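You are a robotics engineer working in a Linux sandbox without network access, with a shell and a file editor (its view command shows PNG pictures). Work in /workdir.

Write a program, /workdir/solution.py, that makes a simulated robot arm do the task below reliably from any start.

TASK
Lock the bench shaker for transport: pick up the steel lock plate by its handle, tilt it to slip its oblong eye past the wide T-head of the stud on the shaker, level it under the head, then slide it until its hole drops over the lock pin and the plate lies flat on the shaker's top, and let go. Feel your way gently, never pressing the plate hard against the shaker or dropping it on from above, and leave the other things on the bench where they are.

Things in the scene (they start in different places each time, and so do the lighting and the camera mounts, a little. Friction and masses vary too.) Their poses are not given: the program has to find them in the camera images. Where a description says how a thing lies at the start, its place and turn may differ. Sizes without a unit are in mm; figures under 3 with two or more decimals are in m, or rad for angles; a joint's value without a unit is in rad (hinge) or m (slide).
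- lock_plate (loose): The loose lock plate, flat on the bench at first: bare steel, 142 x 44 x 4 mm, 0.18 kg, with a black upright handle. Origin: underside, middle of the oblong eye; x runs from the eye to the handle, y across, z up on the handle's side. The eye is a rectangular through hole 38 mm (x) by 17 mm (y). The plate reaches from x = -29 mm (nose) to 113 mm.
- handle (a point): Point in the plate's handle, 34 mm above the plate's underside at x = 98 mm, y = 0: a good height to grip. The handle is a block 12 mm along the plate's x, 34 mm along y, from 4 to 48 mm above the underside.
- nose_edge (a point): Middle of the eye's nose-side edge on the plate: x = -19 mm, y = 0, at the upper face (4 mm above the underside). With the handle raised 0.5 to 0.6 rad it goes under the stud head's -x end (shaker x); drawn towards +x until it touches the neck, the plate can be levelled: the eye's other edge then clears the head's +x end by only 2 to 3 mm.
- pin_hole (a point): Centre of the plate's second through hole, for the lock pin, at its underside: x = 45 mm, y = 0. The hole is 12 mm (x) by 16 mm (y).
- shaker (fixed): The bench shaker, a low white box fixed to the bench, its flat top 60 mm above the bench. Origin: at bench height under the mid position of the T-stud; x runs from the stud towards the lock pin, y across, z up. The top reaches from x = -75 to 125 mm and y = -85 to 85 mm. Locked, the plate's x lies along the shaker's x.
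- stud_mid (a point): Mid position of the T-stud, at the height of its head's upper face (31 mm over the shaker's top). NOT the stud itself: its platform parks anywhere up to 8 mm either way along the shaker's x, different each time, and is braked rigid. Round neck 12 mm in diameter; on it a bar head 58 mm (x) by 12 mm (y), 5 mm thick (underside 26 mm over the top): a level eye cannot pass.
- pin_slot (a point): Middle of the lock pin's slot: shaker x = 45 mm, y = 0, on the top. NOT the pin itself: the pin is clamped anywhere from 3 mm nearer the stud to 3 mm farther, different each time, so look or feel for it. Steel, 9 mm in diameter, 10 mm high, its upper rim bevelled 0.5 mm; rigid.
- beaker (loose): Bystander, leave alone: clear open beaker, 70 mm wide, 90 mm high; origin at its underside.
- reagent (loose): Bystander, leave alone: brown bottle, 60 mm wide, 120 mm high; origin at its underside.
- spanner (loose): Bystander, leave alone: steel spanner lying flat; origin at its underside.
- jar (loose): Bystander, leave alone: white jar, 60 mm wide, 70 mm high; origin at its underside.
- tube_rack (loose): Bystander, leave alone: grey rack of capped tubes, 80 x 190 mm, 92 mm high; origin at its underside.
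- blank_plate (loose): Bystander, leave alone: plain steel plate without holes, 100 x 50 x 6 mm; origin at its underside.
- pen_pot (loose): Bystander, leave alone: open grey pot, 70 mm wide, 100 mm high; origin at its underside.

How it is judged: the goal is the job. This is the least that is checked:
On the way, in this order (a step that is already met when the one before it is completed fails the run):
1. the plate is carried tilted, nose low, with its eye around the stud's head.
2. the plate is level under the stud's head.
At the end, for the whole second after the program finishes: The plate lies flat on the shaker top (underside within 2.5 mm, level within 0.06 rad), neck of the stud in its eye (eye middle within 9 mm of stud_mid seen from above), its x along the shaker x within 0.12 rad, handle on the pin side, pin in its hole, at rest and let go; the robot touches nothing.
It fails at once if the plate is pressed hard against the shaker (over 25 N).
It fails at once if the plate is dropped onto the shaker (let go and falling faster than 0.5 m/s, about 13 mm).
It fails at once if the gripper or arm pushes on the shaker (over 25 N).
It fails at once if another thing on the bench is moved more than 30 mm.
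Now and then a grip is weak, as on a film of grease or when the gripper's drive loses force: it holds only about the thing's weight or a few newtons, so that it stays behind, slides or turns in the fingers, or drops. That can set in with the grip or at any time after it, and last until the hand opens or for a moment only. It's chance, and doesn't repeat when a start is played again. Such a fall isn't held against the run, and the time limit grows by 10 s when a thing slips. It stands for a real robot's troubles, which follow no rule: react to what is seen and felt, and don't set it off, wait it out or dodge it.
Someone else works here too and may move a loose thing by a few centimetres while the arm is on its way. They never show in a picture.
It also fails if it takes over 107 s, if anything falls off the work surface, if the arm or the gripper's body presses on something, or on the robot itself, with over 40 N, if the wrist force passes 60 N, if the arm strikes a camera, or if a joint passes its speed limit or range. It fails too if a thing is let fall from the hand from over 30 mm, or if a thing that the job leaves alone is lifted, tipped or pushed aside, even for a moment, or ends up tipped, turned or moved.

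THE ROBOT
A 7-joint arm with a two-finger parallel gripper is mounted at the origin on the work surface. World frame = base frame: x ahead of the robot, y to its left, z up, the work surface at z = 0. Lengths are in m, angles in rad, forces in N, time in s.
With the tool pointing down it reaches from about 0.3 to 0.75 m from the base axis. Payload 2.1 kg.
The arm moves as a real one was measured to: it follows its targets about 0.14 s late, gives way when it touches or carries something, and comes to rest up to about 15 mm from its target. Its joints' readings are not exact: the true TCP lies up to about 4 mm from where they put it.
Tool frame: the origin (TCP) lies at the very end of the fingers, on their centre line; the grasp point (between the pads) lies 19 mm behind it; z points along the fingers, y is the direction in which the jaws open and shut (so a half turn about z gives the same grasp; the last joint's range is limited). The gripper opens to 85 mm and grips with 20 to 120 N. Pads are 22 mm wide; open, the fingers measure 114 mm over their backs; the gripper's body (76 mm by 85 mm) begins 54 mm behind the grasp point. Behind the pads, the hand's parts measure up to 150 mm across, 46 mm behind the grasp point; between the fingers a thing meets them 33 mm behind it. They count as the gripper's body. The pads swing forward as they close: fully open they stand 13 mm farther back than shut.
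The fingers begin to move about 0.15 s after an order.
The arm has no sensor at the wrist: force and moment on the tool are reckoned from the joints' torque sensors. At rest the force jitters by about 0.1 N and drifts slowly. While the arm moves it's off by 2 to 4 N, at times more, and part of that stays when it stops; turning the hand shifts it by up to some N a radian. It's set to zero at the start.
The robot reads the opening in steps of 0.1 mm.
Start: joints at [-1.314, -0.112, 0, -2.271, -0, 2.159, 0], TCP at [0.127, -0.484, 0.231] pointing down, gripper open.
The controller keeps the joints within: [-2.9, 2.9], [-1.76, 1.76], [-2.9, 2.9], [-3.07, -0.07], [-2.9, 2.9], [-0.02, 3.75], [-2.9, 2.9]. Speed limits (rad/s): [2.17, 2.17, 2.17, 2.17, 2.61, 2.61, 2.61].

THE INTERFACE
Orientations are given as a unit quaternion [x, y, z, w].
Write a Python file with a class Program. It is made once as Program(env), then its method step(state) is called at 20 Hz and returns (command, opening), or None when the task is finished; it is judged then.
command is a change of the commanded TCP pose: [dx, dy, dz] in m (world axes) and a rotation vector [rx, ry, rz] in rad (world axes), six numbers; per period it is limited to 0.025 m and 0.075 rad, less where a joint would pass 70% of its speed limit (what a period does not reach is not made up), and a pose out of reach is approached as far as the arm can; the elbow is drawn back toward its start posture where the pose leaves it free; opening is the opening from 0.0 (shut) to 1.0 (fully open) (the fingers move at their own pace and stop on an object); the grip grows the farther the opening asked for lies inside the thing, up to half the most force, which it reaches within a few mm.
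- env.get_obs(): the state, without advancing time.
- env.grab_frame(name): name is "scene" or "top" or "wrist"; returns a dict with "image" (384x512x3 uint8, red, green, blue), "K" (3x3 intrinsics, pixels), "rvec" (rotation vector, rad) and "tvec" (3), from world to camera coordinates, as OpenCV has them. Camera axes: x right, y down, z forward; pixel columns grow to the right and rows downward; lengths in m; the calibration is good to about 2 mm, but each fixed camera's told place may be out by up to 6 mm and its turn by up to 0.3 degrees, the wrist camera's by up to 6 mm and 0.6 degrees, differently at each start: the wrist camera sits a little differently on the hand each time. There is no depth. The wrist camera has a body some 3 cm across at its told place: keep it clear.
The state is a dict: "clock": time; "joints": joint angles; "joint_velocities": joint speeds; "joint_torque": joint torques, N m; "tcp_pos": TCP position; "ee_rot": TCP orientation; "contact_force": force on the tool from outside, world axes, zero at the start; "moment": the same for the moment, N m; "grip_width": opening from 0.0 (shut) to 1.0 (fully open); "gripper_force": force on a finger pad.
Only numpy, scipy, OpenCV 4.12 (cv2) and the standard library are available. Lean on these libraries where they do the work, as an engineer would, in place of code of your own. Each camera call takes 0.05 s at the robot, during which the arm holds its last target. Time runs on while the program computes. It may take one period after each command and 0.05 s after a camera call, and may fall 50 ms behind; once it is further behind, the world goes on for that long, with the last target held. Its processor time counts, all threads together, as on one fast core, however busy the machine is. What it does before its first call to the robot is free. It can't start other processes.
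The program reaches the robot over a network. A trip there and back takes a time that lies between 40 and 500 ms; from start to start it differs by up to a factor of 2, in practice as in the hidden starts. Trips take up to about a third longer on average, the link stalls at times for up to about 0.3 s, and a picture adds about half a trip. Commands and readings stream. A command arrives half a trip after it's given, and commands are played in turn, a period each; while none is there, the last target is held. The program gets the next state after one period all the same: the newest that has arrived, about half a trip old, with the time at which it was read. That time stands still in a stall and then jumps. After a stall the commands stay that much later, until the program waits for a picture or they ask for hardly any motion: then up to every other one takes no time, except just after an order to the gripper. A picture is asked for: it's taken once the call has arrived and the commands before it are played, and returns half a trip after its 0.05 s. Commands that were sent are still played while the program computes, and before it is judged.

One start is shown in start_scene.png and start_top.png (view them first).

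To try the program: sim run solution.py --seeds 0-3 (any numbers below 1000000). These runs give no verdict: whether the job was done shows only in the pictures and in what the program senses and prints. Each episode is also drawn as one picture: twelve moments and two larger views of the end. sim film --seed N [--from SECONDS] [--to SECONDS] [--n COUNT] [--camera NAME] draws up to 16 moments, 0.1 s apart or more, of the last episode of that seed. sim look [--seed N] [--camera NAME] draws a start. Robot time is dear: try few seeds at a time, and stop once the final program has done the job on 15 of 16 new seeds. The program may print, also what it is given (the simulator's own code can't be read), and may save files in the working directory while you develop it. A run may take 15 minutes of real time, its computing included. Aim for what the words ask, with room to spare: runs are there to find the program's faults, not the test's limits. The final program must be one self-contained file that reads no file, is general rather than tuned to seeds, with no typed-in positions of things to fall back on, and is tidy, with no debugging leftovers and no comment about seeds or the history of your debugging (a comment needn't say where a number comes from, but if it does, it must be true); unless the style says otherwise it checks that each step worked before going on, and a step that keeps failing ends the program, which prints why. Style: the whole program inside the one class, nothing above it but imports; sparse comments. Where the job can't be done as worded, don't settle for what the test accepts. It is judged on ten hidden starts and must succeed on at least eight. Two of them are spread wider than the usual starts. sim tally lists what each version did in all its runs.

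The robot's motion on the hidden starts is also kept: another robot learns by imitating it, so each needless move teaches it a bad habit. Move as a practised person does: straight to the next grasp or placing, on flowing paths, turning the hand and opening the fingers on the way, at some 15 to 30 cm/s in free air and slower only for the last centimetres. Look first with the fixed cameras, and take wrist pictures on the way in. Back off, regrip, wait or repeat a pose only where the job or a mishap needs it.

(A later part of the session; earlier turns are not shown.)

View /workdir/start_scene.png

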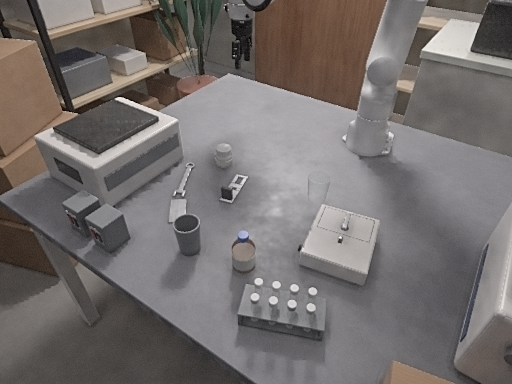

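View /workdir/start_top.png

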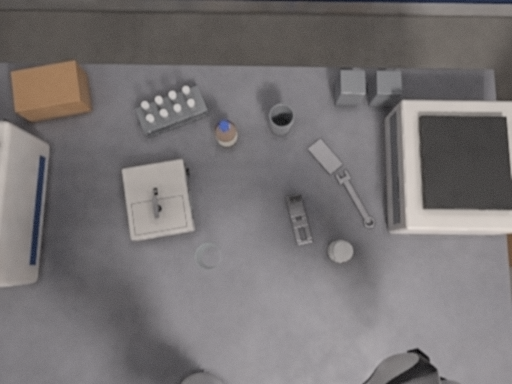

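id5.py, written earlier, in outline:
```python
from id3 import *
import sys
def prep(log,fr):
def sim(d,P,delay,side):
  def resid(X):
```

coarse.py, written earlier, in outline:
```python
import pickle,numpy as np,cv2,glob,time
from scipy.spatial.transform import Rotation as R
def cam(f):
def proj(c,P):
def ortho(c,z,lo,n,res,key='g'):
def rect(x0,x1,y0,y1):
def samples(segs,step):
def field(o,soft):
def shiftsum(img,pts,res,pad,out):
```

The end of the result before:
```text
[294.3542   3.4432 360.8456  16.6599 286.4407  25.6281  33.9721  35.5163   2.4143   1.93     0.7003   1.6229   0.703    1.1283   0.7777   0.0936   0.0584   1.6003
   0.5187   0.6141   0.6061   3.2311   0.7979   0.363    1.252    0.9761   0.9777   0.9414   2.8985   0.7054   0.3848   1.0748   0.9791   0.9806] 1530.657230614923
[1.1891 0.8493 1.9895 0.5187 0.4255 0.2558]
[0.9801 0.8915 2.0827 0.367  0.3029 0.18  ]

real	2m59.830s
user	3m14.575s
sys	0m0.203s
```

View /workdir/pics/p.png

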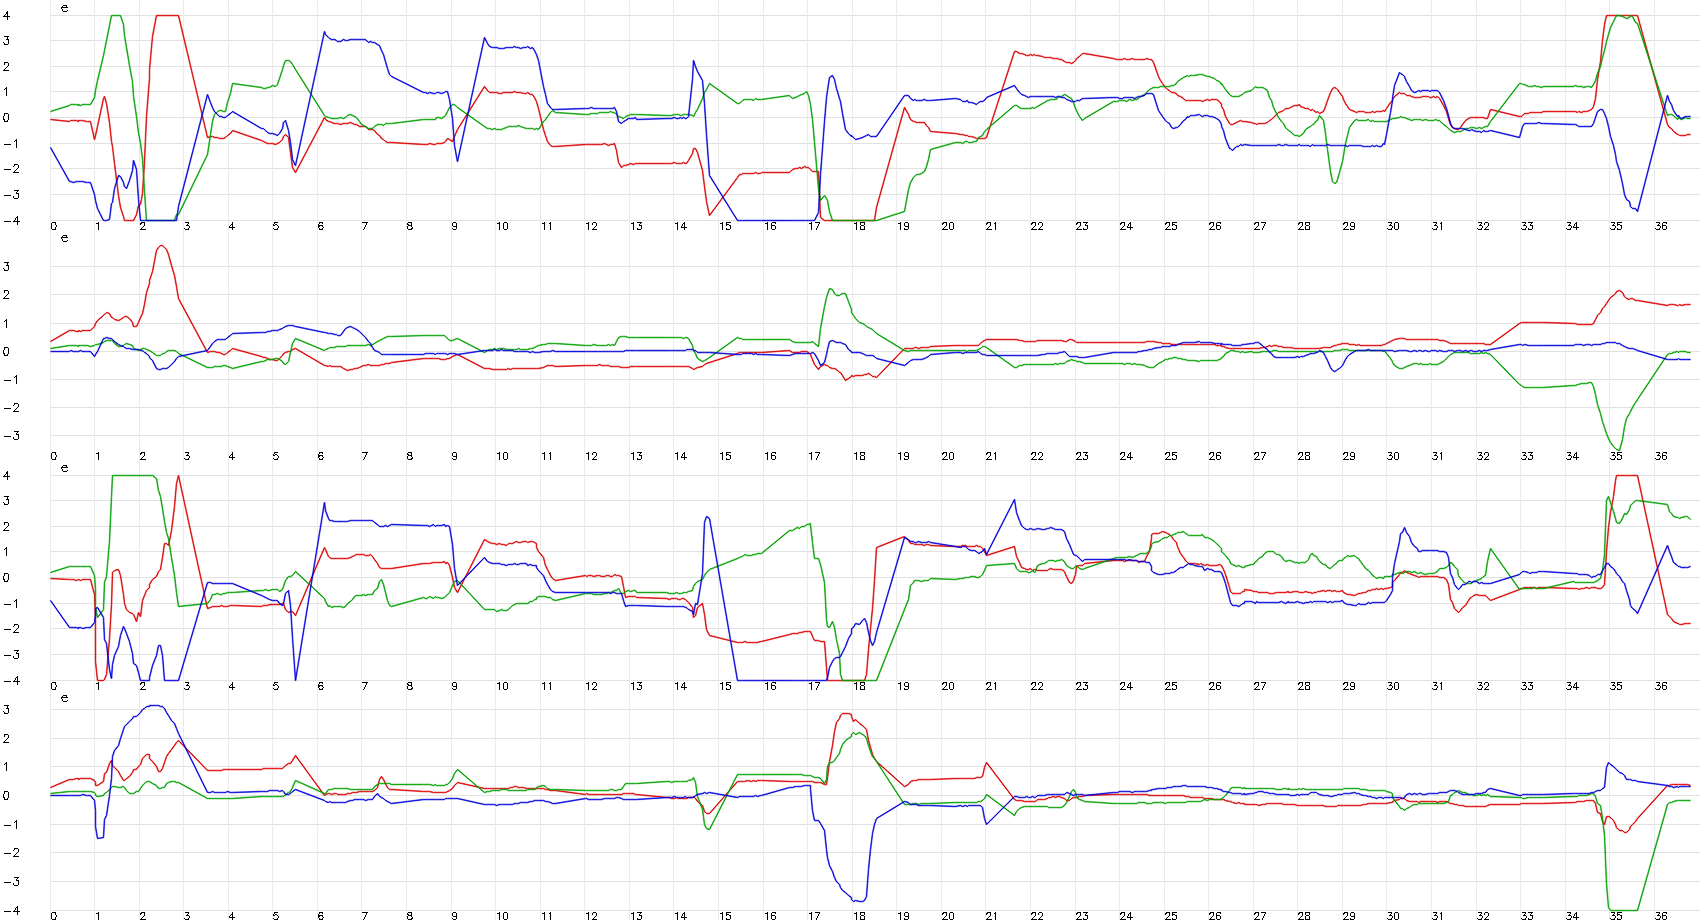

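```bash
cd /workdir; cat > id7.py <<'E'
from id5 import *
import id5
def frames(q):
    T=np.eye(4);o=[]
    for (a,d,al),t in zip(DH,q):
        c,s,ca,sa=np.cos(t),np.sin(t),np.cos(al),np.sin(al)
        T=T@np.array([[c,-s,0,a],[s*ca,c*ca,-sa,-d*sa],[s*sa,c*sa,ca,d*ca],[0,0,0,1]]);o.append(T)
    return o
def greg(q):
    F=frames(q);Y=np.zeros((7,28));g=np.array([0,0,9.81])
    for i in range(7):
        for j in range(i+1):
            z=F[j][:3,2];Y[j,4*i]=g@np.cross(z,F[i][:3,3]-F[j][:3,3])
            for a in range(3): Y[j,4*i+1+a]=g@np.cross(z,F[i][:3,a])
    return Y
if __name__=='__main__':
 for W in (.028,.03,.032):
  id5.W=W;A=[];B=[]
  for i,x in enumerate(D):
    d=prep(*x);t=d['t'];dl=(.52,.61)[i]
    Qd=np.array([np.interp(t-dl,d['ti'],d['Q'][:,j]) for j in range(7)]).T
    for k,l in enumerate(d['log']):
        v=l[0]['joint_velocities']
        if abs(v).max()>.02: continue
        q=d['q'][k];J=fk(q,tool)[1];e=Qd[k]-q;c=J@e
        off=np.zeros((7,14));off[:,7*i:7*i+7]=np.eye(7)
        A.append(np.c_[J[:3].T@c[:3],J[3:].T@c[3:],J[:3].T@c[3:],J[3:].T@c[:3],np.diag(e),off,greg(q)]);B.append(l[0]['joint_torque'])
  A=np.array(A);B=np.array(B);x=np.linalg.lstsq(A.reshape(-1,A.shape[2]),B.ravel(),rcond=1e-6)[0]
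  print(W,x[:11],x[11:25],(A@x-B).std(0))
E
python3 id7.py
```

```text
0.028 [244.5105  -4.6321 -26.0517  -6.1877  14.3691  56.3945  39.0435  21.3741  30.7732  24.379   12.3833] [-0.6068 -3.9072 -1.4078  5.6967 -0.3989  1.5749 -0.1453  1.6441 -4.1682 -0.1171  5.2097 -0.2451  1.6328  0.1881] [0.6785 0.4472 0.577  0.4059 0.3414 0.1409 0.1674]
0.03 [243.0831  -4.6408 -28.2879  -6.393   22.2375  55.8999  44.1044  21.4942  32.0706  24.2051  12.5123] [-0.7032 -2.9595 -1.3051  4.5872 -0.5581  1.4033 -0.1262  1.5351 -3.2399  0.1282  4.112  -0.3338  1.4558  0.2111] [0.6528 0.4448 0.5474 0.4045 0.3024 0.1427 0.1729]
0.032 [242.7189  -4.383  -29.8577  -6.0984  26.4743  55.5463  45.1011  21.6218  32.9131  23.9282  12.546 ] [-0.8321 -1.8453 -1.1787  3.4683 -0.6973  1.2097 -0.1036  1.3617 -2.1363  0.3999  2.9894 -0.4222  1.2434  0.2299] [0.6284 0.4426 0.5295 0.4043 0.2743 0.1446 0.1769]
```

```bash
cd /workdir; cat > id8.py <<'E'
from id5 import *
from id7 import frames
import id5,sys
id5.W=.03
MS=[4.97,.647,3.23,3.59,1.226,1.667,1.9];CM=[(0,0,-.04),(0,-.029,0),(.0275,.039,-.067),(-.053,.104,.027),(-.012,.041,-.038),(.06,-.014,-.01),(0,0,.13)];IN=[.02,.015,.025,.025,.015,.004,.008]
def mass(q):
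    F=frames(q);M=np.zeros((7,7))
    for i in range(7):
        c=F[i][:3,:3]@CM[i]+F[i][:3,3];Jv=np.zeros((3,7));Jw=Jv.copy()
        for j in range(i+1): Jw[:,j]=F[j][:3,2];Jv[:,j]=np.cross(F[j][:3,2],c-F[j][:3,3])
        M+=MS[i]*Jv.T@Jv+IN[i]*Jw.T@Jw
    return M
NAMES='kx kr kq1 kq2 kq3 kq4 kq5 kq6 kq7 f1 f2 f3 f4 f5 f6 f7 m back dx dr dq arm ms sag b1 b2 b3 b4 b5 b6 b7'.split()
x0=np.array([500,15,40,30,50,25,35,25,10,1,1,1,1,.9,.4,.3,1.77,.17,37,2,1,.2,1,1]+[1]*7)
def sim(d,P,delay):
    n=len(P);kx,kr=P[:,0],P[:,1];kq=P[:,2:9];f=P[:,9:16];m,back,dx,dr,dq,arm,ms,sag=P[:,16:24].T;bias=np.log(P[:,24:31])
    Kx=np.stack([kx]*3+[kr]*3,1);Dx=np.stack([dx]*3+[dr]*3,1);q=np.tile(d['q'][0],(n,1));out=[];v=np.zeros((n,7));h=.05;I=np.eye(7)
    Qd=np.array([[np.interp(d['tt']-dl,d['ti'],d['Q'][:,j]) for j in range(7)] for dl in delay]).transpose(2,0,1)
    for k,J in enumerate(d['Js']):
        Jb=np.tile(J,(n,1,1));Jb[:,:3]-=back[:,None,None]*np.cross(J[3:].T,d['Rs'][k][:,2]).T
        K=np.einsum('nai,na,naj->nij',Jb,Kx,Jb,optimize=False)+kq[:,:,None]*I
        C=np.einsum('nai,na,naj->nij',Jb,Dx,Jb)+dq[:,None,None]*np.diag([4,6,5,5,3,2,1])
        M=ms[:,None,None]*d['M'][k]+arm[:,None,None]*I
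        r=d['Rs'][k]@np.array([0,d['side']*.045,0]);F=np.array([0,0,-1.]);w=J.T@np.r_[F,np.cross(r,F)]*d['held'][k]
        b=np.einsum('nij,nj->ni',K,Qd[k]-q)+m[:,None]*w+bias+np.einsum('nij,nj->ni',M,v)/h/h-np.log(sag)[:,None]*J[2];A=K*.5+C/h+M/h/h
        for it in range(14):
            for j in range(7):
                g=b[:,j]-(A[:,j]*v).sum(1)+A[:,j,j]*v[:,j]
                v[:,j]=np.sign(g)*np.maximum(abs(g)-f[:,j],0)/A[:,j,j]
        q=q+v;out.append(q)
    return np.array(out)
def fit(ds,x0,start=None,nf=30):
  x0=np.r_[x0,[d['dl'] for d in ds]]
  def resid(X):
    X=np.exp(X);out=[]
    for i,d in enumerate(ds):
        S=sim(d,X,X[:,31+i]);u=d['t']/.05;k=np.minimum(u.astype(int),len(S)-2);a=(u-k)[:,None,None]
        e=S[k]*(1-a)+S[k+1]*a-d['q'][:,None]
        J=d['Js'][k];v=np.array([l[0]['joint_velocities'] for l in d['log']]);sp=np.linalg.norm(np.einsum('tij,tj->ti',J,v)*[1,1,1,.2,.2,.2],axis=1)
        c=np.einsum('tij,tnj->tni',J,e)*np.array([1,1,1,.15,.15,.15])*1e3
        d['c']=c[:,0];d['sp']=sp
        out.append((np.concatenate([c,e*20],2)/(1+sp/.02)[:,None,None]).transpose(1,0,2).reshape(len(X),-1))
    out.append((np.log(X)-np.log(x0))*np.r_[np.ones(16)*5,30,np.ones(6)*5,1,np.ones(7)*8,np.ones(len(ds))])
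    return np.hstack(out)
  def jac(x):
    r=resid(np.vstack([x,x+np.eye(len(x))*.01]));return ((r[1:]-r[0])/.01).T
  s=least_squares(lambda x:resid(x[None])[0],np.log(x0 if start is None else start),jac,loss='soft_l1',f_scale=2,max_nfev=nf)
  print(dict(zip(NAMES+['dl%d'%i for i in range(len(ds))],np.round(np.exp(s.x),3).tolist())),s.cost);resid(s.x[None])
  for d in ds: print(np.sqrt((d['c'][d['sp']<.01]**2).mean(0)))
  return np.exp(s.x)
if __name__=='__main__':
  ds=[prep(*x) for x in D]
  for d,s,dl in zip(ds,(1,-1),(.47,.56)):
    d['side']=s;d['dl']=dl;d['M']=[mass([np.interp(t,d['t'],d['q'][:,j]) for j in range(7)]) for t in d['tt']]
  x=fit(ds,x0);np.save('fit.npy',x)
  plot('pics/p.png',ds[0]['t'],[('e',np.clip(d['c'][:,a:a+3],-4,4)) for d in ds for a in (0,3)])
E
time OMP_NUM_THREADS=1 python3 id8.py
python3 - <<'E'
import pickle,numpy as np,cv2
T=[]
for n in (1,10):
    log,fr=pickle.load(open(f'data/ex_{n}.pkl','rb'));F={t:f['image'] for t,f,i in fr}
    x=(0 if n==1 else 256)
    T.append(np.hstack([cv2.resize(F[k][70:310,x:x+256],None,fx=3.5,fy=3.5,interpolation=cv2.INTER_CUBIC) for k in ('hover_0','hover')]))
cv2.imwrite('pics/c.png',np.vstack(T)[...,::-1])
E
```

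View /workdir/pics/c.png

```text
{'kx': 363.741, 'kr': 16.288, 'kq1': 40.546, 'kq2': 25.005, 'kq3': 56.08, 'kq4': 18.957, 'kq5': 34.292, 'kq6': 28.353, 'kq7': 9.181, 'f1': 0.754, 'f2': 1.26, 'f3': 0.882, 'f4': 0.713, 'f5': 1.125, 'f6': 0.55, 'f7': 0.392, 'm': 1.76, 'back': 0.163, 'dx': 40.506, 'dr': 2.429, 'dq': 0.714, 'arm': 0.069, 'ms': 0.958, 'sag': 4.698, 'b1': 1.021, 'b2': 1.299, 'b3': 0.634, 'b4': 1.223, 'b5': 1.204, 'b6': 1.102, 'b7': 0.894, 'dl0': 0.48, 'dl1': 0.565} 203.29669559122152
[0.2534 0.3612 0.1786 0.1224 0.0944 0.1216]
[0.3572 0.3987 0.4008 0.2387 0.1577 0.0697]

real	0m43.274s
user	0m43.036s
sys	0m0.143s
```

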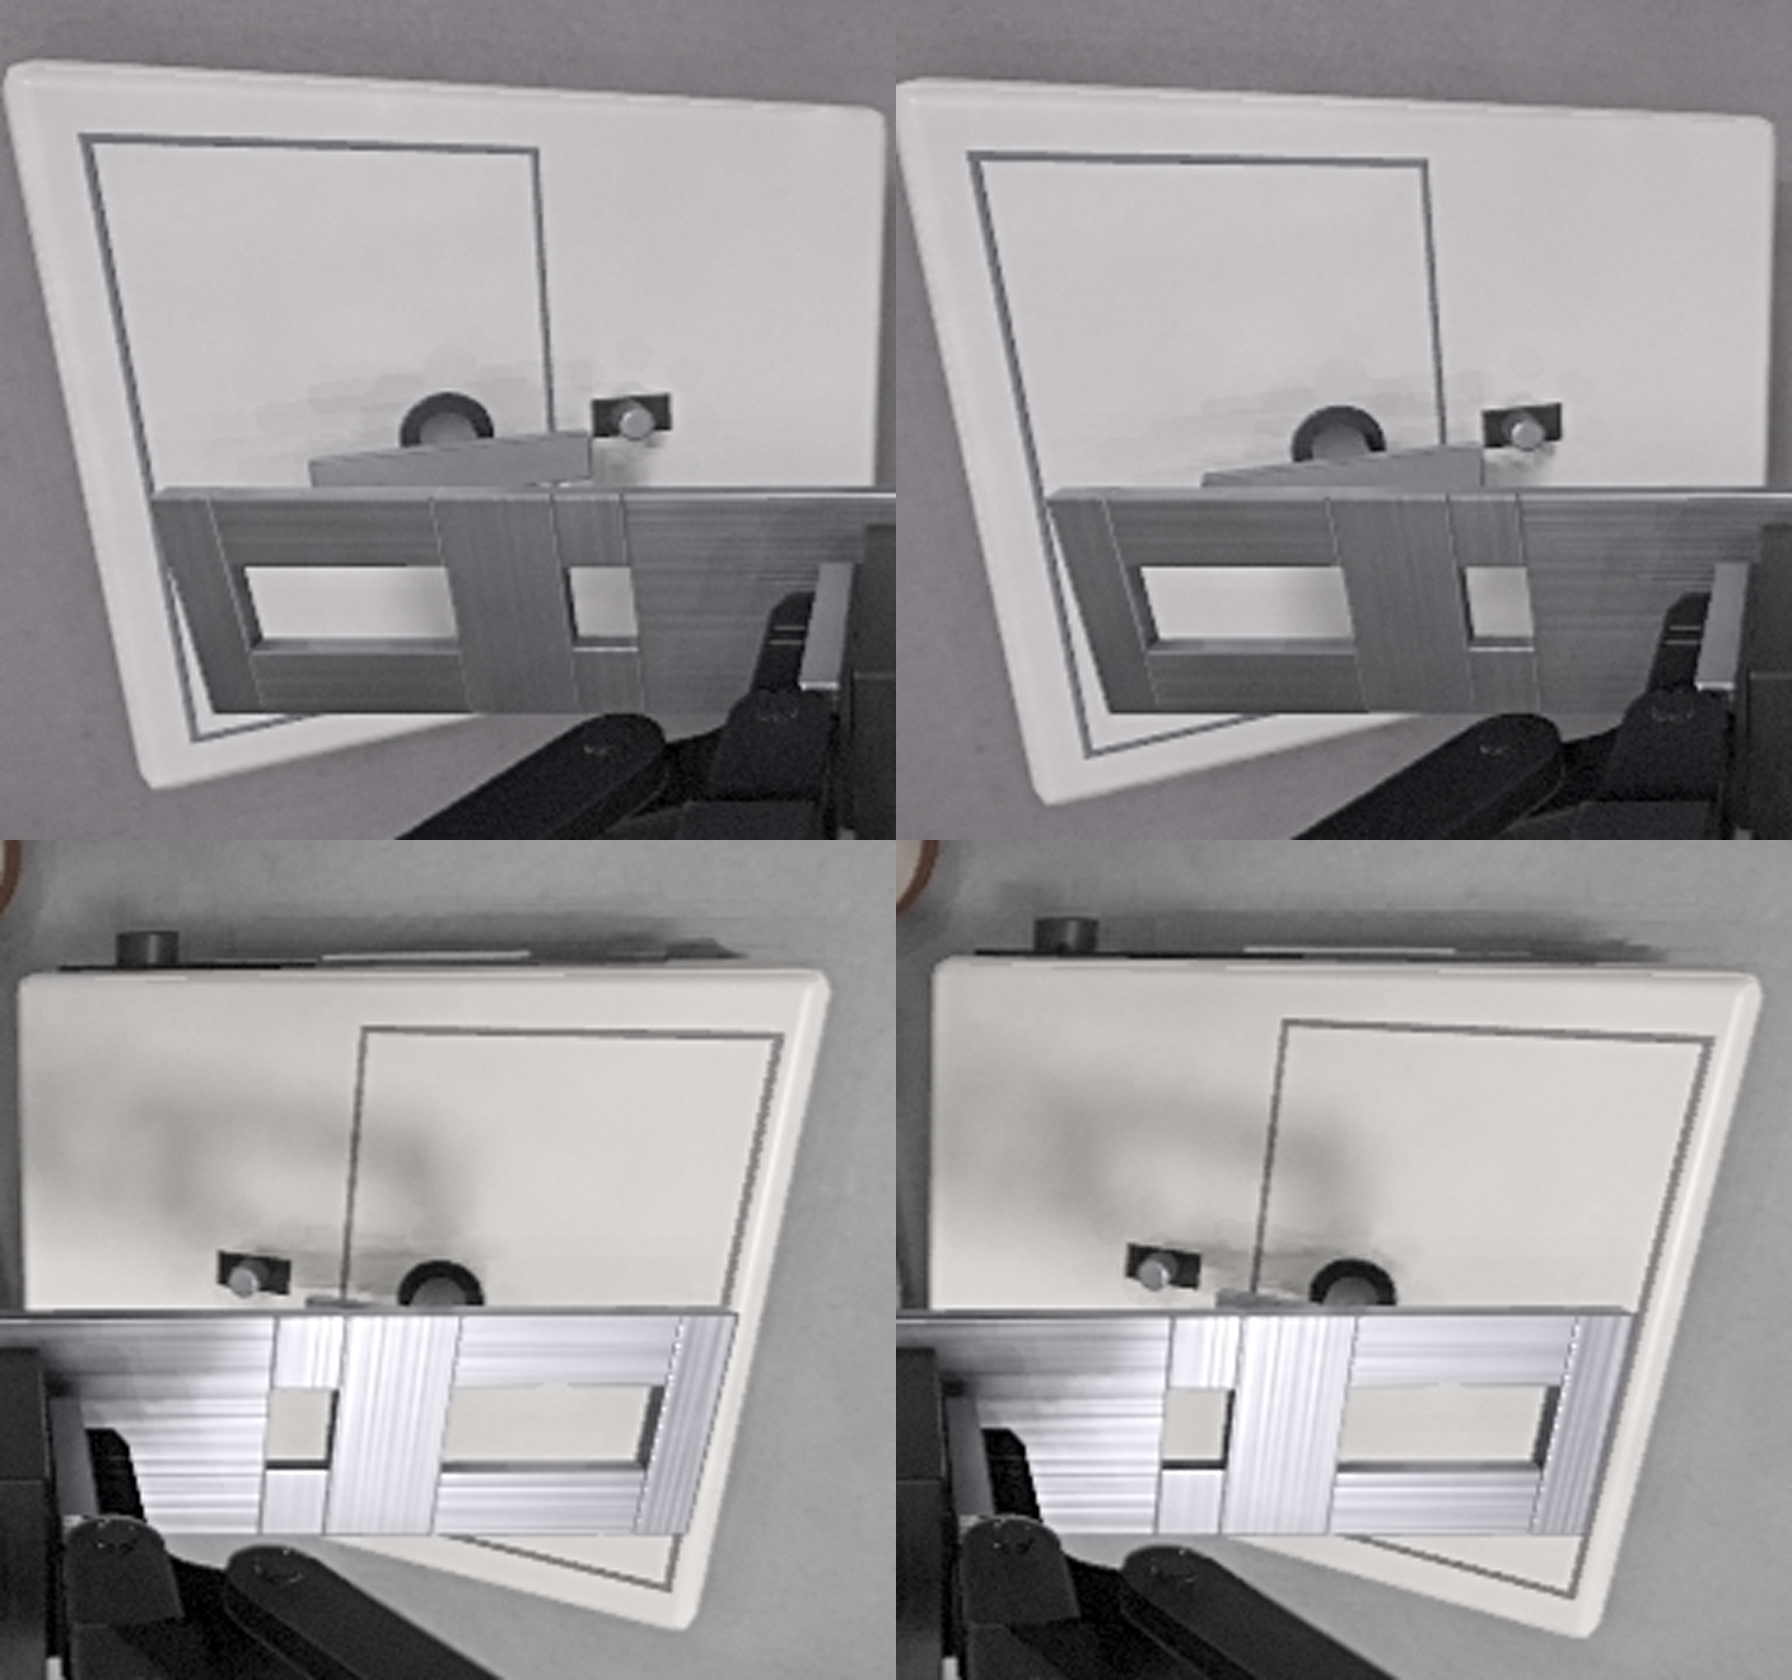

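```bash
cd /workdir; cat > o.py <<'E'
from coarse import *
T=[]
for n,(sx,sy,sa) in ((1,(.55,.199,.35)),(10,(.586,.103,2.88-np.pi))):
    log,fr=pickle.load(open(f'data/ex_{n}.pkl','rb'));F={t:f for t,f,i in fr};row=[]
    S=np.eye(4);S[:3,:3]=R.from_euler('z',sa).as_matrix();S[:3,3]=np.array([sx,sy,.06])-S[:3,0]*.025
    for k in ('hover_0','level'):
        c=cam(F[k]);c['T']=c['T']@S
        im=ortho(c,0,(-.09,-.1),(900,800),.00025,'img').copy()
        for v in range(0,900,40): cv2.line(im,(v,0),(v,8),(255,0,0));cv2.putText(im,str(v//4-90),(v,20),0,.35,(255,0,0));cv2.line(im,(0,v),(8,v),(255,0,0));cv2.putText(im,str(v//4-100),(10,v),0,.35,(255,0,0))
        row.append(im)
    T.append(np.hstack(row))
cv2.imwrite('pics/c.png',np.vstack(T)[...,::-1])
E
python3 o.py
```

View /workdir/pics/c.png

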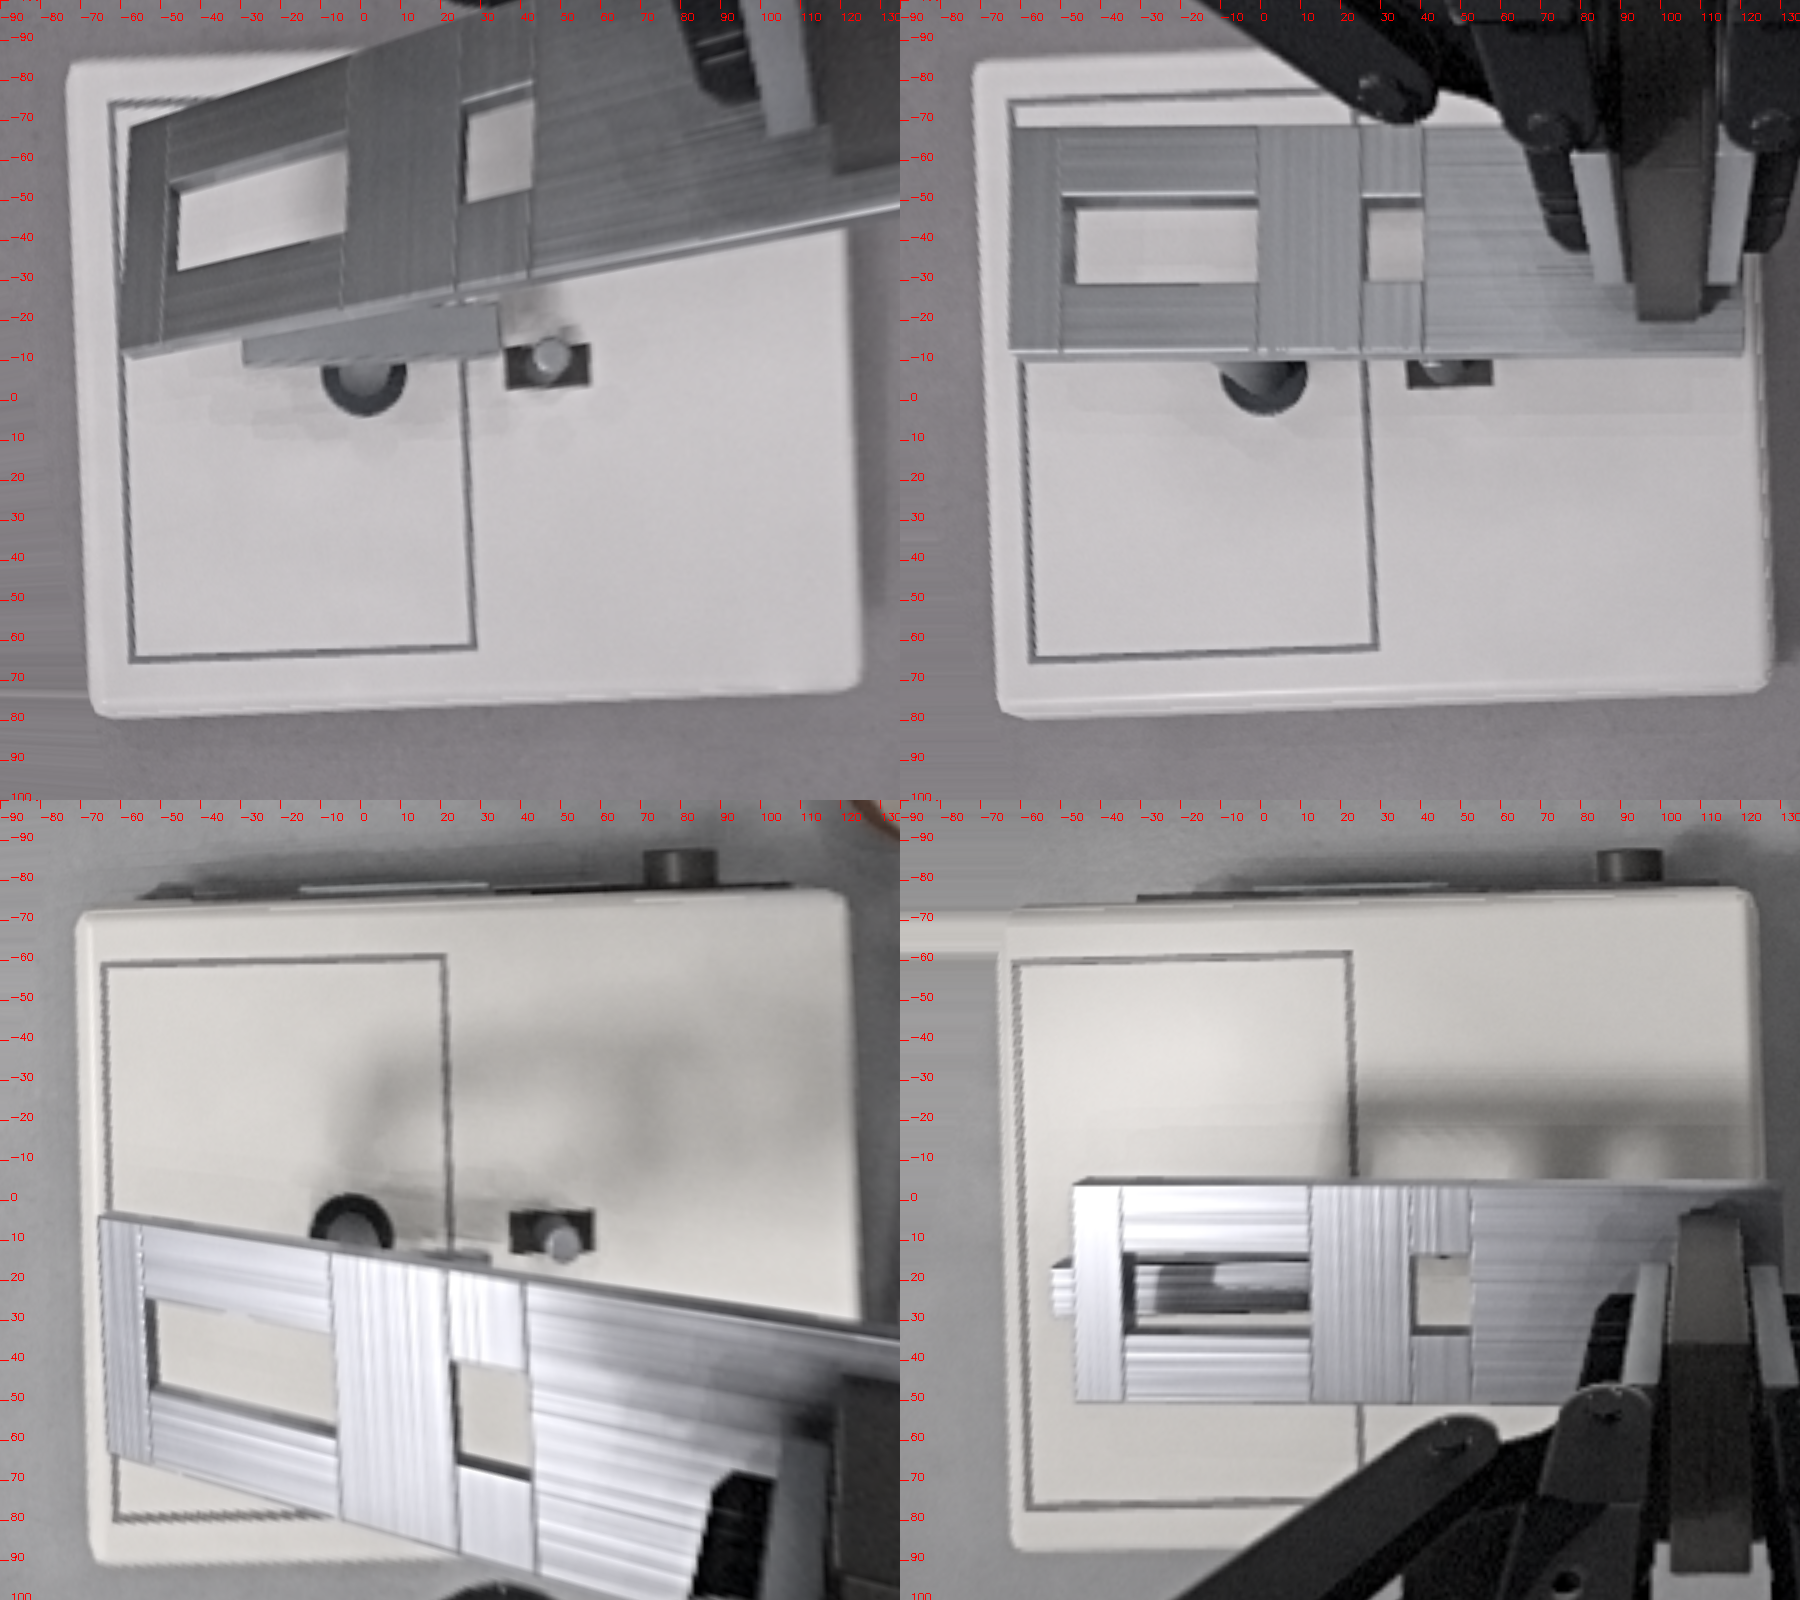

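```bash
cd /workdir; cat > vis.py <<'E'
import pickle,numpy as np,cv2,itertools
from scipy import ndimage
from scipy.spatial.transform import Rotation as R
np.set_printoptions(precision=3,suppress=True,linewidth=170)
def pose(p=(0,0,0),r=(0,0,0)):
    T=np.eye(4);T[:3,:3]=R.from_rotvec(r).as_matrix();T[:3,3]=p;return T
def vec(T): return np.r_[T[:3,3],R.from_matrix(T[:3,:3]).as_rotvec()]
inv=np.linalg.inv
STEP,DARK,LINE=0,1,2
def outline(corners,z,kind=STEP,wall=False,step=3,closed=True):
    c=np.array(corners,float);rows=[]
    for a,b in list(zip(c,np.roll(c,-1,0)))[:None if closed else -1]:
        L=np.linalg.norm(b-a);n=max(1,round(L/step));d=(b-a)/L
        rows+=[[*(a+(b-a)*(i+.5)/n)/1e3,z/1e3,*d,0,kind,wall] for i in range(n)]
    return np.array(rows)
def box(x0,x1,y): return [(x0,-y),(x1,-y),(x1,y),(x0,y)]
def plate_model():
    rims=[box(-29,113,22),box(-19,19,8.5)[::-1],box(39,51,8)[::-1]]
    return np.vstack([outline(r,z,wall=z==0,step=2.5) for r in rims for z in (4,0)])
def stud_model(x0=-60,x1=26,y=70,r=10.5):
    a=np.linspace(0,2*np.pi,24,endpoint=False)
    return np.vstack([outline(box(x0,x1,y),0,LINE,step=4),outline(r*np.c_[np.cos(a),np.sin(a)],0,DARK)])
def view(f):
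    return dict(T=pose(np.ravel(f['tvec']),np.ravel(f['rvec'])),K=np.array(f['K']),log=np.log(f['image'].astype('f4')+12),img=f['image'])
def project(v,T,P):
    M=v['K']@(v['T']@T)[:3];p=P@M[:,:3].T+M[:,3];return p[...,:2]/p[...,2:]
def profiles(v,T,m,reach):
    P,D=m[:,:3],m[:,3:6];u=project(v,T,P);t=project(v,T,P+1e-4*D)-u;t/=np.linalg.norm(t,axis=1)[:,None]
    n=np.c_[-t[:,1],t[:,0]];s=np.arange(-4*reach,4*reach+1)/4
    g=0
    for a in (-1,0,1):
        xy=((u+a*t)[:,None]+s[:,None]*n[:,None]).astype('f4');g=g+cv2.remap(v['log'],xy,None,cv2.INTER_CUBIC,borderMode=cv2.BORDER_REPLICATE)/3
    d1=ndimage.gaussian_filter1d(g,2,1,order=1,mode='nearest')*4;d2=ndimage.gaussian_filter1d(g.mean(2)-g.mean((1,2))[:,None],3.2,1,order=2,mode='nearest')*16
    k=m[:,6:7]
    r=np.where(k==STEP,np.sqrt((d1**2).mean(2)),np.where(k==DARK,d1.mean(2),d2)).clip(0)
    A=np.stack([((project(v,T@pose(e[:3],e[3:]),P)-u)*n).sum(1)/1e-5 for e in np.eye(6)*1e-5],1)
    return r,A,u,n
def visible(v,T,m):
    eye=inv(v['T']@T)[:3,3];out=np.c_[m[:,4],-m[:,3],0*m[:,3]];u=project(v,T,m[:,:3])
    ok=(m[:,7]==0)|(((eye-m[:,:3])*out).sum(1)>.15*eye[2])
    ok&=(u>3).all(1)&(u<[508,380]).all(1)
    if 'mask' in v:
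        i=np.clip(u,0,[511,383]).astype(int);ok&=v['mask'][i[:,1],i[:,0]]==0
    return m[ok]
def fit(v,T0,model,sigma,span):
    m=visible(v,T0,model);r,A,u,n=profiles(v,T0,m,30);r=r/(r+.04)
    scale=np.abs(A).max(0)
    grid=np.array(list(itertools.product(*[np.linspace(-s,s,2*int(s*k/1.3)+1) if s*k>1.3 else [0] for s,k in zip(span,scale)])))
    r=ndimage.gaussian_filter1d(r,2,1)
    idx=np.clip(grid@A.T*4+120.5,0,240).astype(int)
    best=grid[r[np.arange(len(m)),idx].sum(1).argmax()];T=T0@pose(best[:3],best[3:])
    for w in (2,1.5,1.2,1,1):
        m=visible(v,T,model);r,A,u,n=profiles(v,T,m,5);s=np.arange(-20,21)/4
        peak=(r>=np.roll(r,1,1))&(r>np.roll(r,-1,1))&(abs(s)<=w+.5)
        k=(peak*np.sqrt(r)*np.exp(-.5*(s/w)**2)).argmax(1).clip(1,39);i=np.arange(len(m))
        a,b,c=r[i,k-1],r[i,k],r[i,k+1];d=s[k]+.125*(a-c)/np.minimum(a-2*b+c,-1e-9);wt=peak[i,k]*b**2/(b**2+.03**2);d=np.where(wt>0,d,0)
        x=np.zeros(6);off=vec(inv(T0)@T)
        for _ in range(4):
            W=wt/(1+((d-A@x)/(.4*w))**2)/.6**2
            Hs=A.T@(A*W[:,None])+np.diag(sigma**-2.);x=np.linalg.solve(Hs,A.T@(W*d)-off/sigma**2)
        T=T@pose(x[:3],x[3:])
    e=d-A@x
    return T,(wt*(abs(e)<.8)).mean(),dict(m=m,u=u+n*d[:,None],n=n,wt=wt,e=e,sd=np.sqrt(np.diag(inv(Hs))))
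def hand_mask(v):
    dark=(v['img'].max(2)<50).astype('u1');dark=cv2.morphologyEx(dark,cv2.MORPH_OPEN,np.ones((7,7)));dark[:225]=0
    return cv2.dilate(dark,np.ones((9,9)))
def draw(v,info,Z=3):
    im=cv2.resize(v['img'],None,fx=Z,fy=Z,interpolation=cv2.INTER_CUBIC)
    for o in info:
      for u,w,e in zip(o['u'],o['wt'],o['e']): cv2.circle(im,tuple(np.rint((u+.5)*Z-.5).astype(int)),1,(0,255,0) if w>.3 and abs(e)<.5 else (255,0,0),-1)
    return im
if __name__=='__main__':
  ims=[];obs=[]
  for n,(px,py,pa,sx,sy,sa) in ((1,(.592,-.158,.46,.55,.199,.35)),(10,(.472,-.092,4.56,.586,.103,2.88-np.pi))):
    log,fr=pickle.load(open(f'data/ex_{n}.pkl','rb'));P=pose((px,py,0),(0,0,pa))@pose((-.042,0,0));S=pose((sx,sy,.06),(0,0,sa))@pose((-.025,0,0));G=None;first=True
    for t,f,i in fr:
        v=view(f);v['mask']=hand_mask(v);info=[]
        if G is not None: P=inv(v['T'])@G
        P,q,o=fit(v,P,plate_model(),np.array([.02,.02,.005,.01,.01,.1]),(.012,.012,0,0,0,.1) if t in('over_0','closed') else (.003,.003,0,0,0,0));info.append(o)
        if t=='closed' or G is not None: G=v['T']@P;print(n,t,'G',vec(G)*1e3,round(q,2),o['sd']*1e3)
        else: print(n,t,'P',vec(P)*1e3,round(q,2),o['sd']*1e3)
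        if t[:2] in('ho','up','le'):
            cv2.fillConvexPoly(v['mask'],project(v,P,np.array([(*p,0) for p in box(-33,117,27)])/1e3).astype('i4'),1)
            S,q,o=fit(v,S,stud_model(),np.array([.02,.02,.008,.01,.01,.1]),(.015,.012,0,0,0,.06) if first else (.003,.003,0,0,0,0));info.append(o);first=False
            print('      S',vec(S)*1e3,round(q,2),o['sd']*1e3,o['e'][o['wt']>.3].std())
        if t in('near','hover2'): ims.append(draw(v,info)[200:950,:900] if n==1 else draw(v,info)[200:950,-900:])
  cv2.imwrite('pics/c.png',np.vstack([np.hstack(ims[:2]),np.hstack(ims[2:])])[...,::-1])
E
time python3 vis.py
```

View /workdir/pics/c.png

```text
1 over_0 P [ 560.112 -187.509   -3.134    2.779    7.548  467.029] 0.83 [0.123 0.164 0.418 6.981 6.943 2.565]
1 over P [ 559.993 -187.445   -3.214    0.416    7.373  466.386] 0.88 [0.128 0.151 0.407 7.    6.621 2.363]
1 near_0 P [ 560.033 -186.989   -1.923  -10.535    4.265  471.452] 0.96 [0.101 0.11  0.247 5.397 4.786 1.863]
1 near P [ 559.727 -186.999   -2.16    -8.77     8.124  468.907] 0.94 [0.101 0.112 0.234 5.348 4.543 1.865]
1 down_0 P [ 559.702 -186.978   -1.813  -15.022    7.293  466.972] 0.85 [0.087 0.1   0.16  4.067 3.595 1.914]
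1 down P [ 559.608 -186.923   -1.865  -12.761    6.943  466.844] 0.86 [0.087 0.1   0.157 4.046 3.279 1.739]
1 closed G [ -100.357    35.917   175.173 -2843.902    -3.804   -23.654] 0.88 [0.1   0.111 0.179 3.973 3.44  1.751]
1 lift_0 G [ -100.736    36.035   175.828 -2849.136    -6.687   -32.922] 0.86 [0.109 0.117 0.193 4.205 3.811 1.925]
1 lift G [ -100.729    36.033   175.834 -2851.269    -8.176   -37.905] 0.87 [0.107 0.116 0.191 4.168 3.753 1.874]
1 hover_0 G [ -100.397    34.216   176.054 -2820.825    -5.216   -38.599] 0.78 [0.108 0.121 0.193 4.565 3.941 2.118]
      S [529.233 183.497  57.832  -1.36    2.478 312.438] 0.83 [0.095 0.108 0.461 6.175 9.439 1.676] 0.40101254022437305
1 hover G [ -100.265    34.258   176.662 -2808.748     4.513    -9.371] 0.79 [0.098 0.108 0.168 3.908 3.272 1.866]
      S [529.181 183.597  57.7    -2.852   5.018 312.34 ] 0.88 [0.085 0.108 0.411 5.071 9.34  1.449] 0.38442874223065965
1 hover2_0 G [ -100.344    34.283   176.626 -2803.704     0.809   -10.973] 0.78 [0.114 0.121 0.19  3.995 3.396 1.882]
      S [529.216 183.603  57.488  -5.039   6.083 311.545] 0.93 [0.095 0.104 0.323 4.327 8.557 1.689] 0.34611006281158685
1 hover2 G [ -100.314    34.29    176.642 -2798.657     3.588    -6.256] 0.83 [0.103 0.114 0.172 3.772 3.191 1.804]
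      S [529.162 183.55   57.312  -4.399   6.481 311.133] 0.95 [0.075 0.102 0.294 3.719 7.375 1.304] 0.2758574557422969
1 up_0 G [ -100.155    34.223   176.404 -2800.884     6.857    -1.361] 0.84 [0.099 0.109 0.167 3.794 3.239 1.821]
      S [529.159 183.769  57.09   -9.962   4.743 312.277] 0.95 [0.088 0.115 0.504 5.706 7.148 1.916] 0.24939618557496404
1 up G [ -100.15     34.198   176.336 -2801.555     7.261    -0.159] 0.81 [0.1   0.113 0.174 3.907 3.201 1.817]
      S [529.17  183.772  56.959 -12.172   2.956 312.39 ] 0.98 [0.098 0.129 0.667 7.69  6.446 2.07 ] 0.21370028692975873
1 level_0 G [ -100.045    34.095   176.126 -2803.861     3.924     0.664] 0.94 [0.124 0.125 0.2   3.667 3.336 1.808]
      S [528.935 183.342  58.865  -4.558   3.157 313.936] 0.94 [0.241 0.114 0.446 3.622 4.548 2.392] 0.28244322315308373
1 level G [ -100.072    34.101   176.158 -2804.747     2.871    -0.737] 0.94 [0.123 0.124 0.199 3.659 3.308 1.777]
      S [528.925 183.332  58.92   -3.698   2.735 313.355] 0.96 [0.255 0.117 0.426 3.591 4.22  2.463] 0.2712951361489963
10 over_0 P [  486.132   -52.71     -6.682    -4.519     9.294 -1734.746] 0.85 [0.163 0.191 0.526 7.556 7.242 2.545]
10 over P [  486.948   -51.907    -8.974    -4.659    17.93  -1731.127] 0.87 [0.155 0.179 0.496 7.36  7.147 2.458]
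10 near_0 P [  486.747   -51.07     -6.988    -7.185    10.49  -1734.007] 0.9 [0.12  0.137 0.302 6.061 5.269 2.04 ]
10 near P [  486.226   -50.895    -6.025     4.684    19.269 -1727.089] 0.92 [0.142 0.142 0.319 5.949 4.95  1.95 ]
10 down_0 P [  486.424   -50.587    -5.766    18.103     5.256 -1725.839] 0.89 [0.094 0.106 0.175 4.704 3.72  1.786]
10 down P [  486.558   -50.57     -5.808    23.188     0.003 -1726.732] 0.91 [0.093 0.098 0.167 4.295 3.475 1.702]
10 closed G [   96.782    31.442   179.207   -10.606 -3089.396  -441.019] 0.88 [0.098 0.103 0.185 4.236 3.749 1.71 ]
10 lift_0 G [   96.147    31.2     179.465   -15.147 -3101.465  -435.598] 0.84 [0.1   0.103 0.188 4.388 3.945 1.855]
10 lift G [  96.493   31.066  178.844    9.753 3105.523  449.43 ] 0.89 [0.112 0.114 0.204 4.412 3.374 1.635]
10 hover_0 G [   96.388    31.237   178.418    -9.929 -3103.307  -468.231] 0.85 [0.105 0.104 0.182 3.97  4.061 1.809]
      S [ 561.602  119.967   56.827    3.198    1.285 -284.27 ] 0.99 [0.111 0.128 0.42  4.927 9.086 2.113] 0.19958684251683248
10 hover G [  96.32    31.31   178.839    7.191 3104.856  466.715] 0.84 [0.109 0.106 0.186 4.057 4.355 1.926]
      S [ 561.519  120.154   56.767    3.096    1.91  -284.498] 0.96 [0.1   0.12  0.42  4.836 9.125 1.874] 0.251243918321012
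10 hover2_0 G [  96.37    31.196  178.205    8.048 3104.338  477.455] 0.9 [0.114 0.112 0.192 3.85  3.662 1.746]
      S [ 561.02   120.472   56.544    5.857    0.928 -282.615] 0.98 [0.086 0.114 0.362 3.897 8.184 1.392] 0.14991992846780566
10 hover2 G [   96.344    31.189   178.225    -8.448 -3104.966  -477.467] 0.9 [0.106 0.106 0.181 3.807 3.702 1.744]
      S [ 561.083  120.502   56.238   10.212   -0.834 -281.937] 0.98 [0.082 0.113 0.357 4.062 6.528 1.573] 0.1450329186108524
10 up_0 G [  96.346   31.22   178.273    7.339 3103.532  476.959] 0.89 [0.107 0.11  0.189 3.927 3.794 1.754]
      S [ 561.27   120.456   56.053   10.59    -3.676 -284.582] 0.99 [0.098 0.154 0.808 9.012 6.311 1.974] 0.14983869555554102
10 up G [   96.285    31.239   178.312    -8.256 -3103.903  -476.078] 0.88 [0.115 0.116 0.202 4.005 3.971 1.81 ]
      S [ 561.231  120.45    56.073   10.818   -5.739 -284.725] 0.99 [0.105 0.16  0.875 9.72  6.174 1.897] 0.09992007210175839
10 level_0 G [  96.465   31.123  178.841    1.815 3088.53   486.398] 0.92 [0.108 0.111 0.189 4.072 3.42  1.723]
      S [ 559.772  120.014   53.864   11.093   -7.714 -289.78 ] 0.96 [0.279 0.135 0.563 4.006 4.759 2.623] 0.30632027640297277
10 level G [  96.398   31.198  178.762   -0.347 3088.164  482.382] 0.9 [0.107 0.111 0.187 4.097 3.572 1.768]
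      S [ 559.707  119.877   53.928   11.448   -7.78  -291.693] 0.96 [0.271 0.13  0.493 3.875 4.059 2.631] 0.28877997670155253

real	0m2.318s
user	0m4.547s
sys	0m0.252s
```

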